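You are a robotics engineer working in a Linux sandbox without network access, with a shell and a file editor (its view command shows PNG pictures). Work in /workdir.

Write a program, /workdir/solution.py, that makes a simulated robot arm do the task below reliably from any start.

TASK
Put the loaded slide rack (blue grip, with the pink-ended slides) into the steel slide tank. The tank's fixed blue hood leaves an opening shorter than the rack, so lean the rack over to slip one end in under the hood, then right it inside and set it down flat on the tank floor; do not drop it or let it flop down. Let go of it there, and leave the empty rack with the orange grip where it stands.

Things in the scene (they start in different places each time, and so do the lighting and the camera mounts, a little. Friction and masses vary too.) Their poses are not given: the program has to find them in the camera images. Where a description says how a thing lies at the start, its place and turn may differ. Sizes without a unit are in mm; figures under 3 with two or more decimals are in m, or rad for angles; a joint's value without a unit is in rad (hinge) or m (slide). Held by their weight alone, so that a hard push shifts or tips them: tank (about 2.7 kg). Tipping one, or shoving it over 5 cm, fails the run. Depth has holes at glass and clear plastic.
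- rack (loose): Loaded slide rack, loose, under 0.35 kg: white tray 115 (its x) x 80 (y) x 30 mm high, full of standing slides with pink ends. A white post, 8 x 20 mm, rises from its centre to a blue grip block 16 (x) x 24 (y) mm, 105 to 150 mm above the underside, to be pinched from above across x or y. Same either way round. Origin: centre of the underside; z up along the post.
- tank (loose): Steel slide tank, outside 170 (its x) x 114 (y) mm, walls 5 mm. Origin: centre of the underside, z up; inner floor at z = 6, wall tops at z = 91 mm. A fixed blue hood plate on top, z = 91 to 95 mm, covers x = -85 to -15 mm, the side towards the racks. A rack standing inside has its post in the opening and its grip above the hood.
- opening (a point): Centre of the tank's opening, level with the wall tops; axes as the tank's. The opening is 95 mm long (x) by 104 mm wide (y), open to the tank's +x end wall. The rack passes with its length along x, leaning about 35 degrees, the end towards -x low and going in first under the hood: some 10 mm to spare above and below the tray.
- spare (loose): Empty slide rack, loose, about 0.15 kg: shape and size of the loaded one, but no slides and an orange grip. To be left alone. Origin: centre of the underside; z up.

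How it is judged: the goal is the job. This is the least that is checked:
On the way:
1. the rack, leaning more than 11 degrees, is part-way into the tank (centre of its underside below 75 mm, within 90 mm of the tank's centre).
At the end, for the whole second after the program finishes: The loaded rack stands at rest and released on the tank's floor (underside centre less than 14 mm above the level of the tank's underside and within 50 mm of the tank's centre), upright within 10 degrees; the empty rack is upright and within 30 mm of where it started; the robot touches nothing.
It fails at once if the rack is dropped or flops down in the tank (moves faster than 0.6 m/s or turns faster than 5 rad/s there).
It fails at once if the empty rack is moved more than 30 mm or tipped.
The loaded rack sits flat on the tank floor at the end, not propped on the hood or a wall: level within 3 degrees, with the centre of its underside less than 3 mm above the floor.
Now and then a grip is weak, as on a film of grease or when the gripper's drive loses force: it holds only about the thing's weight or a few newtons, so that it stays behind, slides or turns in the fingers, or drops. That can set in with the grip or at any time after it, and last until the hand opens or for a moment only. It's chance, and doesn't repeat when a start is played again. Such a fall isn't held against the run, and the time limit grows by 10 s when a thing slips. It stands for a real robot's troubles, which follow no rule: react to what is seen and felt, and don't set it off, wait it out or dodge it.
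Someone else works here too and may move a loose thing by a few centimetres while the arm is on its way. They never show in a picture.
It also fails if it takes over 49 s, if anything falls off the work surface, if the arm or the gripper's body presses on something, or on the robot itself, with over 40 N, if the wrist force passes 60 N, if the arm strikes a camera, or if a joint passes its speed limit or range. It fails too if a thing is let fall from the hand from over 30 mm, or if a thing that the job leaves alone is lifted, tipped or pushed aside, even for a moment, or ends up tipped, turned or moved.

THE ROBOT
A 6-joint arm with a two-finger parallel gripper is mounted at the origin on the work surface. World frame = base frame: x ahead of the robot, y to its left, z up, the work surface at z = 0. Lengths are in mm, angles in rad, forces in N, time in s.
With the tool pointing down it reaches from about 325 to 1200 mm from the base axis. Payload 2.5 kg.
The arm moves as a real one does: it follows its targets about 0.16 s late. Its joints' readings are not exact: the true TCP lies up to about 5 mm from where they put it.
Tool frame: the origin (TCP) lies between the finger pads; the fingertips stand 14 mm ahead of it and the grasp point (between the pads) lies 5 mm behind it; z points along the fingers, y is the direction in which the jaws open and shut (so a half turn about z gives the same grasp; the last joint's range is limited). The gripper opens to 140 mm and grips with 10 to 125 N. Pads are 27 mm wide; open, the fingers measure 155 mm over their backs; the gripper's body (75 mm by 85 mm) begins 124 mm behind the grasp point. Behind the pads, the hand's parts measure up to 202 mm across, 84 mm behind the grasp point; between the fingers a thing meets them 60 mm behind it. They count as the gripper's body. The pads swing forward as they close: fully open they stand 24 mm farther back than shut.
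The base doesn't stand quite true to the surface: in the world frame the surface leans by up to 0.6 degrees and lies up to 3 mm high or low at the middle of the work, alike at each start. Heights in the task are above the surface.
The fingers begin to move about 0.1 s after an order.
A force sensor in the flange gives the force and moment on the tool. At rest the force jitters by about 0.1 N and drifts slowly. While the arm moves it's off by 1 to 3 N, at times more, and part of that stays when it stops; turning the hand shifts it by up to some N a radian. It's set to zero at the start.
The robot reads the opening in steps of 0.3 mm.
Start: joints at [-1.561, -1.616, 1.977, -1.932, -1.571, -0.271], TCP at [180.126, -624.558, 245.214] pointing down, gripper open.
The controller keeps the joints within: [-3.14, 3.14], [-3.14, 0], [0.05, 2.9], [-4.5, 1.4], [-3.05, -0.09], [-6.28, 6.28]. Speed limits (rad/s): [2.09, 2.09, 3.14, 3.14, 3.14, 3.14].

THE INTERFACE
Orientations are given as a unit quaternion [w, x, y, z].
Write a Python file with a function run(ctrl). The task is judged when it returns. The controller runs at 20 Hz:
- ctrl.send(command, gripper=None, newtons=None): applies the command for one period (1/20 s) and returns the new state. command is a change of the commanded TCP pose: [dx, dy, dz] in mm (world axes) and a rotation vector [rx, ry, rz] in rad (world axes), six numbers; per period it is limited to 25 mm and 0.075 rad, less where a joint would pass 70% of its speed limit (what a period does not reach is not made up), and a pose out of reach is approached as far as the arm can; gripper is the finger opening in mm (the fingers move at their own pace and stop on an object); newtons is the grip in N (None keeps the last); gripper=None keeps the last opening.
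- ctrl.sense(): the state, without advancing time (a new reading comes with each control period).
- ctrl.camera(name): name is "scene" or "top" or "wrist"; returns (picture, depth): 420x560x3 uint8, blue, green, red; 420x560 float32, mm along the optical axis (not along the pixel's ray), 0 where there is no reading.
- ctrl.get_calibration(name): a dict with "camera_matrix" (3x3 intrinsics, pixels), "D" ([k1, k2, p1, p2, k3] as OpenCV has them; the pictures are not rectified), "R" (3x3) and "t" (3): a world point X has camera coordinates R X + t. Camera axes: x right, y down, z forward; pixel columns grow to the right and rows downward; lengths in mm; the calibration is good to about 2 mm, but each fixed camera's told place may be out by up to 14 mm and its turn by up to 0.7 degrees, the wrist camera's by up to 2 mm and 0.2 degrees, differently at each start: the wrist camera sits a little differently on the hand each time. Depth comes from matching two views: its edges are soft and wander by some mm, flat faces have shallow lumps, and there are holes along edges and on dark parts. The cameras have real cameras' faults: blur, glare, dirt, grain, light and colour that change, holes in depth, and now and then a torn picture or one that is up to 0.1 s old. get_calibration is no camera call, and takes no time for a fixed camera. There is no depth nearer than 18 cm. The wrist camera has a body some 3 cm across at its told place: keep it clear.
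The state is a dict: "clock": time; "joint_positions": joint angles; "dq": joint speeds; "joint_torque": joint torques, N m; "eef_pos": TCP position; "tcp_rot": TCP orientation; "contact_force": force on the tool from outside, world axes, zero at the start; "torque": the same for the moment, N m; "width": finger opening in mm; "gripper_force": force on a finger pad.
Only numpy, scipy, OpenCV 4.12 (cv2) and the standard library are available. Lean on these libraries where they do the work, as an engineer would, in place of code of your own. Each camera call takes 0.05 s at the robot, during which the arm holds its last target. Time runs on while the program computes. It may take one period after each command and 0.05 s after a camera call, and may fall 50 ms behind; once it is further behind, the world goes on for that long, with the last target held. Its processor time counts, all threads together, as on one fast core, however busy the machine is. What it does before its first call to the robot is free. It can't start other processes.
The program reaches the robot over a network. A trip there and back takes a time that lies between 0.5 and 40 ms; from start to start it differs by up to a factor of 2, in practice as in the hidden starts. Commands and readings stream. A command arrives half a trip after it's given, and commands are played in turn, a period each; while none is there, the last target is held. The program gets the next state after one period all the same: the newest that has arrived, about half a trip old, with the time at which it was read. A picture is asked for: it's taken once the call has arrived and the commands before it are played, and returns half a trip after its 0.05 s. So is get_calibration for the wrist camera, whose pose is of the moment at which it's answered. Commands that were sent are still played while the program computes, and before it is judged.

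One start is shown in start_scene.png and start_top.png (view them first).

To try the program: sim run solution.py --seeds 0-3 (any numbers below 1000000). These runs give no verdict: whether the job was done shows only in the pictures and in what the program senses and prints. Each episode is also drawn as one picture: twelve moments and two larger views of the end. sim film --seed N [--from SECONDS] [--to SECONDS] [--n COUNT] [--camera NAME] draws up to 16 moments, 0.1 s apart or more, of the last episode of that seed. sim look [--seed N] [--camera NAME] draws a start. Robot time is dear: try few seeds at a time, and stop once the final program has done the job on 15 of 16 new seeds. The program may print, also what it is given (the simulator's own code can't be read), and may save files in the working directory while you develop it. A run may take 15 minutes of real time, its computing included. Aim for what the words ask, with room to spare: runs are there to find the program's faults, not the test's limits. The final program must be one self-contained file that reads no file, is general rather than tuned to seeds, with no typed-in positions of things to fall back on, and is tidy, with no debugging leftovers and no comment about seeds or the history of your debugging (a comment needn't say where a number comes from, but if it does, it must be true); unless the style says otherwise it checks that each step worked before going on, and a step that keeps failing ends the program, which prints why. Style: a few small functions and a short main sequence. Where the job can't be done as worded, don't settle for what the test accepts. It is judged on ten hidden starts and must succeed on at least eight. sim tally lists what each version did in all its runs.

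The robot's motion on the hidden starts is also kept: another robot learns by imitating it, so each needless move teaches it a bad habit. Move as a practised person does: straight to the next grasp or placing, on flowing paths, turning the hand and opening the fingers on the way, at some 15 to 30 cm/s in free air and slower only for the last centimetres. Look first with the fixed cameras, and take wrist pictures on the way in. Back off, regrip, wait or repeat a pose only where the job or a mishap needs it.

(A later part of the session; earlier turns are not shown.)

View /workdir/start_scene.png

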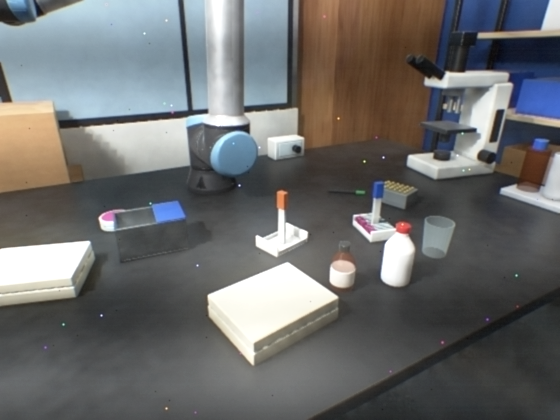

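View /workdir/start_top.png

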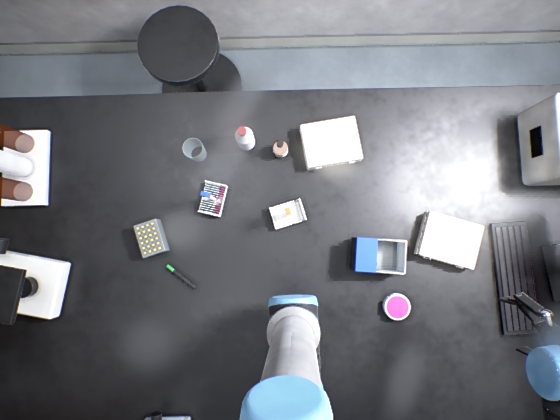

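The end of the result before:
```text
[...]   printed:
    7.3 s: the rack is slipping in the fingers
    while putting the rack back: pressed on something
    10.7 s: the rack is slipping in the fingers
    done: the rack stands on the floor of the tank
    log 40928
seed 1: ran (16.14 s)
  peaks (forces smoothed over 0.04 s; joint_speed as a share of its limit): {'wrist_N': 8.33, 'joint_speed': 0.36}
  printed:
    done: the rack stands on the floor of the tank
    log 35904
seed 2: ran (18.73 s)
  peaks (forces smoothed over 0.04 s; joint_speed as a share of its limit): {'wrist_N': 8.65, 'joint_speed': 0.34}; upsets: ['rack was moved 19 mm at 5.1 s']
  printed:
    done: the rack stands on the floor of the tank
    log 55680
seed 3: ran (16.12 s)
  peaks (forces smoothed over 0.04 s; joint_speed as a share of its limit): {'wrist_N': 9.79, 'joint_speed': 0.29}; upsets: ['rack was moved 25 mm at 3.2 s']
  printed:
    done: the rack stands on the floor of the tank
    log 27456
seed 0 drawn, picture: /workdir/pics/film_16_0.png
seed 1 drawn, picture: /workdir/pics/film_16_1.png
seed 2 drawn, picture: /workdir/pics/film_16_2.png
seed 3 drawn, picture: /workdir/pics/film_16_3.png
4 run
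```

```bash
cd /workdir; python3 an.py 40928 35904 55680 27456
```

View /workdir/a.png

View /workdir/pics/film_16_0.png

```text
== 40928
spot_rack      3.07- 3.13 4.1 tcpz 227 | rack [501.2 183.4   1.7] 140.6 t0.0 | tank [ 525.9 -116.2   -0. ] -113.2 t0.0
spot_rack      3.63- 3.70 18.2 tcpz 222 | rack [508.6 200.    0.9] 139.5 t0.0 | tank [ 525.9 -116.2   -0. ] -113.2 t0.0
spot_rack      4.15- 4.22 18.0 tcpz 193 | rack [501.2 183.6   1.5] 140.7 t0.0 | tank [ 525.9 -116.2   -0. ] -113.2 t0.0
spot_rack      4.67- 4.73 1.4 tcpz 171 | rack [501.4 182.7   2. ] 141.4 t0.0 | tank [ 525.9 -116.2   -0. ] -113.2 t0.0
spot_rack      5.03- 5.10 2.5 tcpz 163 | rack [500.2 183.7   1.5] 140.0 t0.0 | tank [ 525.9 -116.2   -0. ] -113.2 t0.0
spot_rack      5.60- 5.67 2.5 tcpz 128 | rack [501.7 182.5   1.7] 141.2 t0.0 | tank [ 525.9 -116.2   -0. ] -113.2 t0.0
pick           0.07- 6.12 None tcpz 124 | rack held [ -0.   -1.9 121.9] [-0. -0.] | tank [ 525.9 -116.2   -0. ] -113.2 t0.0
spot_load_and  6.42- 6.48 0 tcpz 141 | rack held [  0.4   1.3 121.4] [-0.1 -0.1] | tank [ 525.9 -116.2   -0. ] -113.2 t0.0
spot_load_and  7.28- 7.35 3.5 tcpz 310 | rack held [  0.1  -0.  121.2] [ 0.1 -0.1] | tank [ 525.1 -115.6    2.8] -111.9 t0.0
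bring_to_tank  6.12- 7.35 None tcpz 310 | rack held [  0.1  -0.  121.2] [ 0.1 -0.1] | tank [ 525.1 -115.6    2.8] -111.9 t0.0
set_down       8.45- 9.50 None tcpz 129 | rack held [  0.1  -0.  121.2] [ 0.1 -0.1] | tank [ 525.1 -115.6    2.8] -111.9 t0.0
put_back       7.35- 9.50 None tcpz 129 | rack held [  0.1  -0.  121.2] [ 0.1 -0.1] | tank [ 525.1 -115.6    2.8] -111.9 t0.0
let_go         9.50- 9.80 None tcpz 129 | rack [501.7 182.5   1.7] 141.2 t0.0 | tank [ 525.1 -115.6    2.8] -111.9 t0.0
take_stock     9.80- 9.87 None tcpz 129 | rack [503.9 182.8   1.8] 140.9 t0.1 | tank [ 525.5 -114.6    2.4] -112.0 t0.0
spot_rack     10.02-10.08 1.1 tcpz 127 | rack [504.1 182.5   1.8] 141.7 t0.0 | tank [ 525.5 -114.6    2.4] -112.0 t0.0
pick           9.87-10.43 None tcpz 124 | rack held [  0.2  -0.2 122.2] [-0.1 -0. ] | tank [ 525.5 -114.6    2.4] -112.0 t0.0
spot_load_and 10.63-10.70 0 tcpz 131 | rack held [  0.4   1.4 124.7] [ 0.3 -0.2] | tank [ 525.5 -114.6    2.4] -112.0 t0.0
bring_to_tank 10.43-10.70 None tcpz 131 | rack held [  0.4   1.4 124.7] [ 0.3 -0.2] | tank [ 525.5 -114.6    2.4] -112.0 t0.0
set_down      10.70-12.30 None tcpz 121 | rack held [  0.4   1.4 124.7] [ 0.3 -0.2] | tank [ 525.5 -114.6    2.4] -112.0 t0.0
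put_back      10.70-12.30 None tcpz 121 | rack held [  0.4   1.4 124.7] [ 0.3 -0.2] | tank [ 525.5 -114.6    2.4] -112.0 t0.0
let_go        12.30-12.60 None tcpz 121 | rack [504.1 182.5   1.8] 141.7 t0.0 | tank [ 525.5 -114.6    2.4] -112.0 t0.0
take_stock    12.60-12.67 None tcpz 121 | rack [504.7 181.6   2.1] 141.1 t0.6 | tank [ 525.5 -114.6    2.4] -112.0 t0.0
spot_rack     12.77-12.83 1.1 tcpz 122 | rack [504.6 181.7   2. ] 141.7 t0.0 | tank [ 525.5 -114.6    2.4] -112.0 t0.0
pick          12.67-13.18 None tcpz 124 | rack held [  0.    0.2 122.1] [0.6 0. ] | tank [ 525.5 -114.6    2.4] -112.0 t0.0
spot_load_and 13.48-13.55 0 tcpz 142 | rack held [  0.5  -0.7 122. ] [ 0.5 -0.2] | tank [ 525.5 -114.6    2.4] -112.0 t0.0
spot_load_and 15.35-15.42 inf tcpz 328 | rack held [  0.5  -0.7 122. ] [ 0.5 -0.2] | tank [ 525.5 -114.6    2.4] -112.0 t0.0
spot_load_and 15.87-15.93 3.1 tcpz 318 | rack held [  0.   -0.7 121.7] [1.  0.1] | tank [ 523.5 -116.6    1.4] -112.4 t0.0
bring_to_tank 13.18-15.93 None tcpz 318 | rack held [  0.   -0.7 121.7] [1.  0.1] | tank [ 523.5 -116.6    1.4] -112.4 t0.0
spot_load_and 16.43-16.50 1.0 tcpz 274 | rack held [  0.4  -0.7 122.1] [ 0.4 -0.1] | tank [ 523.3 -115.8    0.9] -112.2 t0.0
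spot_load_and 16.75-16.82 0.4 tcpz 247 | rack held [  0.5  -0.7 121.9] [ 0.5 -0.2] | tank [ 523.5 -116.     1.2] -112.3 t0.0
line_up       15.93-16.82 None tcpz 247 | rack held [  0.5  -0.7 121.9] [ 0.5 -0.2] | tank [ 523.5 -116.     1.2] -112.3 t0.0
slip_in       16.82-19.82 None tcpz 168 | rack held [  0.5  -0.7 121.9] [ 0.5 -0.2] | tank [ 523.5 -116.     1.2] -112.3 t0.0
spot_load_and 19.82-19.88 0 tcpz 166 | rack held [  0.   -1.  122.1] [ 0.8 -0. ] | tank [ 523.5 -116.     1.2] -112.3 t0.0
set_down      19.88-20.78 None tcpz 131 | rack held [  0.   -1.  122.1] [ 0.8 -0. ] | tank [ 523.5 -116.     1.2] -112.3 t0.0
let_go        20.78-21.08 None tcpz 131 | rack [504.6 181.7   2. ] 141.7 t0.0 | tank [ 523.5 -116.     1.2] -112.3 t0.0
take_stock    21.83-21.90 None tcpz 199 | rack [ 519.1 -125.3    8.6] 67.6 t2.5 | tank [ 524.5 -115.8    2.2] -112.1 t0.0
min clearance [ 7.6 56.3 -0.2 96.4 35. ] max |y| 0.4
== 35904
spot_rack      3.02- 3.08 23.0 tcpz 227 | rack [448.4 192.4   3.3] 171.8 t0.0 | tank [ 475.7 -153.2   -0.1] -69.2 t0.0
spot_rack      3.53- 3.60 1.4 tcpz 223 | rack [448.6 192.4   3.1] 170.8 t0.0 | tank [ 475.7 -153.2   -0.1] -69.2 t0.0
spot_rack      4.00- 4.07 1.2 tcpz 199 | rack [449.7 192.8   3.4] 170.7 t0.0 | tank [ 475.7 -153.2   -0.1] -69.2 t0.0
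spot_rack      4.42- 4.48 1.4 tcpz 165 | rack [450.9 192.9   3.4] 171.3 t0.0 | tank [ 475.7 -153.2   -0.1] -69.2 t0.0
spot_rack      4.93- 4.99 2.2 tcpz 133 | rack [449.6 193.3   3.7] 172.4 t0.0 | tank [ 475.7 -153.2   -0.1] -69.2 t0.0
pick           0.07- 5.44 None tcpz 126 | rack held [ -0.2   1.2 122.2] [0. 0.] | tank [ 475.7 -153.2   -0.1] -69.2 t0.0
spot_load_and  5.74- 5.81 0 tcpz 142 | rack held [ -0.1   1.  123.4] [-0.3 -0.1] | tank [ 475.7 -153.2   -0.1] -69.2 t0.0
spot_load_and  7.61- 7.67 19.9 tcpz 322 | rack held [  0.3   0.6 122.5] [-0.3 -0.3] | tank [ 486.7 -169.3    3.7] -68.9 t0.0
spot_load_and  8.18- 8.24 1.1 tcpz 313 | rack held [  0.8  -0.4 122.6] [-0.8 -0.6] | tank [ 485.9 -169.8    4.3] -69.0 t0.0
bring_to_tank  5.44- 8.24 None tcpz 313 | rack held [  0.8  -0.4 122.6] [-0.8 -0.6] | tank [ 485.9 -169.8    4.3] -69.0 t0.0
spot_load_and  8.69- 8.76 1.9 tcpz 279 | rack held [ -0.1  -0.3 123.4] [-0.8 -0.1] | tank [ 485.  -171.5    4.5] -69.4 t0.0
spot_load_and  9.06- 9.12 4.0 tcpz 247 | rack held [  0.2  -0.3 123.6] [-0.9 -0.2] | tank [ 485.2 -172.4    0.7] -69.6 t0.0
spot_load_and  9.28- 9.34 3.6 tcpz 235 | rack held [  0.5  -0.2 123.3] [-0.5 -0.3] | tank [ 485.2 -172.1    4.2] -69.4 t0.0
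spot_load_and  9.49- 9.56 0.2 tcpz 231 | rack held [  0.1   0.8 123.5] [-0.2 -0.2] | tank [ 485.2 -172.2    4.1] -69.5 t0.0
line_up        8.24- 9.56 None tcpz 231 | rack held [  0.1   0.8 123.5] [-0.2 -0.2] | tank [ 485.2 -172.2    4.1] -69.5 t0.0
slip_in        9.56-12.56 None tcpz 172 | rack held [  0.1   0.8 123.5] [-0.2 -0.2] | tank [ 485.2 -172.2    4.1] -69.5 t0.0
spot_load_and 12.56-12.62 0 tcpz 171 | rack held [  0.7  -2.2 123.4] [ 0.9 -0.4] | tank [ 485.2 -172.2    4.1] -69.5 t0.0
set_down      12.62-13.72 None tcpz 134 | rack held [  0.7  -2.2 123.4] [ 0.9 -0.4] | tank [ 485.2 -172.2    4.1] -69.5 t0.0
let_go        13.72-14.02 None tcpz 134 | rack [449.6 193.3   3.7] 172.4 t0.0 | tank [ 485.2 -172.2    4.1] -69.5 t0.0
take_stock    14.77-14.83 None tcpz 202 | rack [ 489.3 -181.3    8.9] 109.1 t2.8 | tank [ 485.5 -171.9    3. ] -69.2 t0.0
min clearance [ 7.5 56.3 -0.2 96.7 35. ] max |y| 0.7
== 55680
spot_rack      3.02- 3.08 112.0 tcpz 227 | rack [447.  205.4   0.8] 77.4 t0.0 | tank [ 520.4 -134.9   -0.6] -108.8 t0.0
spot_rack      4.28- 4.35 111.9 tcpz 219 | rack [453.8 207.2   0.9] -2.6 t0.0 | tank [ 520.4 -134.9   -0.6] -108.8 t0.0
spot_rack      6.75- 6.81 19.5 tcpz 176 | rack [471.4 198.9   1. ] -2.1 t0.0 | tank [ 520.4 -134.9   -0.6] -108.8 t0.0
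spot_rack      7.16- 7.22 0.5 tcpz 173 | rack [471.8 198.7   0.9] -2.0 t0.0 | tank [ 520.4 -134.9   -0.6] -108.8 t0.0
spot_rack      7.47- 7.53 1.0 tcpz 165 | rack [471.  198.6   1.1] -2.3 t0.0 | tank [ 520.4 -134.9   -0.6] -108.8 t0.0
spot_rack      8.03- 8.08 0.6 tcpz 129 | rack [471.1 198.7   1.3] -2.7 t0.0 | tank [ 520.4 -134.9   -0.6] -108.8 t0.0
pick           0.07- 8.53 None tcpz 123 | rack held [ -0.2  -0.  122.1] [ 0. -0.] | tank [ 520.4 -134.9   -0.6] -108.8 t0.0
spot_load_and  8.83- 8.89 0 tcpz 140 | rack held [  0.1   0.6 122.2] [-0.3  0.1] | tank [ 520.4 -134.9   -0.6] -108.8 t0.0
spot_load_and 10.79-10.86 10.9 tcpz 321 | rack held [  0.7   0.1 121. ] [-0.2  0.5] | tank [ 510.6 -138.9    1.3] -108.0 t0.0
spot_load_and 11.31-11.38 2.0 tcpz 312 | rack held [  0.5  -0.1 121.4] [-0.2  0.3] | tank [ 508.7 -139.4    1.4] -108.4 t0.0
bring_to_tank  8.53-11.38 None tcpz 312 | rack held [  0.5  -0.1 121.4] [-0.2  0.3] | tank [ 508.7 -139.4    1.4] -108.4 t0.0
spot_load_and 11.88-11.94 1.8 tcpz 269 | rack held [  0.2  -0.1 122.1] [-0.6  0.2] | tank [ 510.3 -139.9    1.5] -108.7 t0.0
spot_load_and 12.19-12.26 0.5 tcpz 243 | rack held [  0.3  -0.1 122. ] [-0.2  0.2] | tank [ 510.8 -139.8    1.7] -108.8 t0.0
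line_up       11.38-12.26 None tcpz 243 | rack held [  0.3  -0.1 122. ] [-0.2  0.2] | tank [ 510.8 -139.8    1.7] -108.8 t0.0
slip_in       12.26-15.21 None tcpz 169 | rack held [  0.3  -0.1 122. ] [-0.2  0.2] | tank [ 510.8 -139.8    1.7] -108.8 t0.0
spot_load_and 15.21-15.28 0 tcpz 167 | rack held [ -0.1   2.8 122. ] [0.2 0. ] | tank [ 510.8 -139.8    1.7] -108.8 t0.0
set_down      15.28-16.32 None tcpz 130 | rack held [ -0.1   2.8 122. ] [0.2 0. ] | tank [ 510.8 -139.8    1.7] -108.8 t0.0
let_go        16.32-16.62 None tcpz 130 | rack [471.1 198.7   1.3] -2.7 t0.0 | tank [ 510.8 -139.8    1.7] -108.8 t0.0
take_stock    17.38-17.43 None tcpz 198 | rack [ 508.8 -147.6    7.5] 71.9 t2.4 | tank [ 511.5 -139.5    1.1] -108.7 t0.0
min clearance [ 7.7 56.9 -0.2 97.8 35. ] max |y| 0.7
== 27456
spot_rack      3.22- 3.27 28.7 tcpz 227 | rack [578.8 224.3   2.6] 61.5 t0.0 | tank [ 605.1 -297.1   -0.2] -86.1 t0.0
spot_rack      3.88- 3.93 1.6 tcpz 222 | rack [580.2 224.1   2.1] 60.9 t0.0 | tank [ 605.1 -297.1   -0.2] -86.1 t0.0
spot_rack      4.33- 4.39 1.5 tcpz 198 | rack [580.3 224.9   2.4] 61.7 t0.0 | tank [ 605.1 -297.1   -0.2] -86.1 t0.0
spot_rack      4.74- 4.80 0.8 tcpz 164 | rack [580.3 224.5   2.4] 61.3 t0.0 | tank [ 605.1 -297.1   -0.2] -86.1 t0.0
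spot_rack      5.25- 5.31 2.6 tcpz 131 | rack [581.4 225.7   2.3] 59.8 t0.0 | tank [ 605.1 -297.1   -0.2] -86.1 t0.0
pick           0.07- 5.76 None tcpz 125 | rack held [  0.3  -1.5 122.6] [-0. -0.] | tank [ 605.1 -297.1   -0.2] -86.1 t0.0
spot_load_and  6.06- 6.12 0 tcpz 141 | rack held [ -0.   -1.  122.8] [ 0.1 -0.4] | tank [ 605.1 -297.1   -0.2] -86.1 t0.0
spot_load_and  8.42- 8.47 11.4 tcpz 322 | rack held [ -0.5  -0.4 121.5] [ 0.2 -0.5] | tank [ 604.1 -286.     2.6] -86.1 t0.0
spot_load_and  8.88- 8.93 1.2 tcpz 316 | rack held [ -0.8  -1.  121.9] [ 0.1 -0.7] | tank [ 603.4 -285.8    3.2] -86.6 t0.0
bring_to_tank  5.76- 8.93 None tcpz 316 | rack held [ -0.8  -1.  121.9] [ 0.1 -0.7] | tank [ 603.4 -285.8    3.2] -86.6 t0.0
spot_load_and  9.43- 9.49 2.0 tcpz 275 | rack held [ -0.1  -1.  122.8] [ 0.2 -0.2] | tank [ 603.4 -287.5    4. ] -86.3 t0.0
spot_load_and  9.74- 9.80 3.1 tcpz 248 | rack held [ -0.4  -1.5 122.6] [-0.2 -0.4] | tank [ 603.7 -288.5    1.1] -86.3 t0.0
line_up        8.93- 9.80 None tcpz 248 | rack held [ -0.4  -1.5 122.6] [-0.2 -0.4] | tank [ 603.7 -288.5    1.1] -86.3 t0.0
slip_in        9.80-12.80 None tcpz 168 | rack held [ -0.4  -1.5 122.6] [-0.2 -0.4] | tank [ 603.7 -288.5    1.1] -86.3 t0.0
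spot_load_and 12.80-12.86 0 tcpz 167 | rack held [ -0.4   1.6 122.9] [ 0.4 -0.4] | tank [ 603.7 -288.5    1.1] -86.3 t0.0
set_down      12.86-13.71 None tcpz 133 | rack held [ -0.4   1.6 122.9] [ 0.4 -0.4] | tank [ 603.7 -288.5    1.1] -86.3 t0.0
let_go        13.71-14.01 None tcpz 133 | rack [581.4 225.7   2.3] 59.8 t0.0 | tank [ 603.7 -288.5    1.1] -86.3 t0.0
take_stock    14.76-14.82 None tcpz 200 | rack [ 604.6 -298.6    9.2] 93.5 t2.5 | tank [ 604.2 -288.4    3. ] -86.0 t0.0
min clearance [ 7.6 56.5 -0.2 96.9 35. ] max |y| 0.4
```

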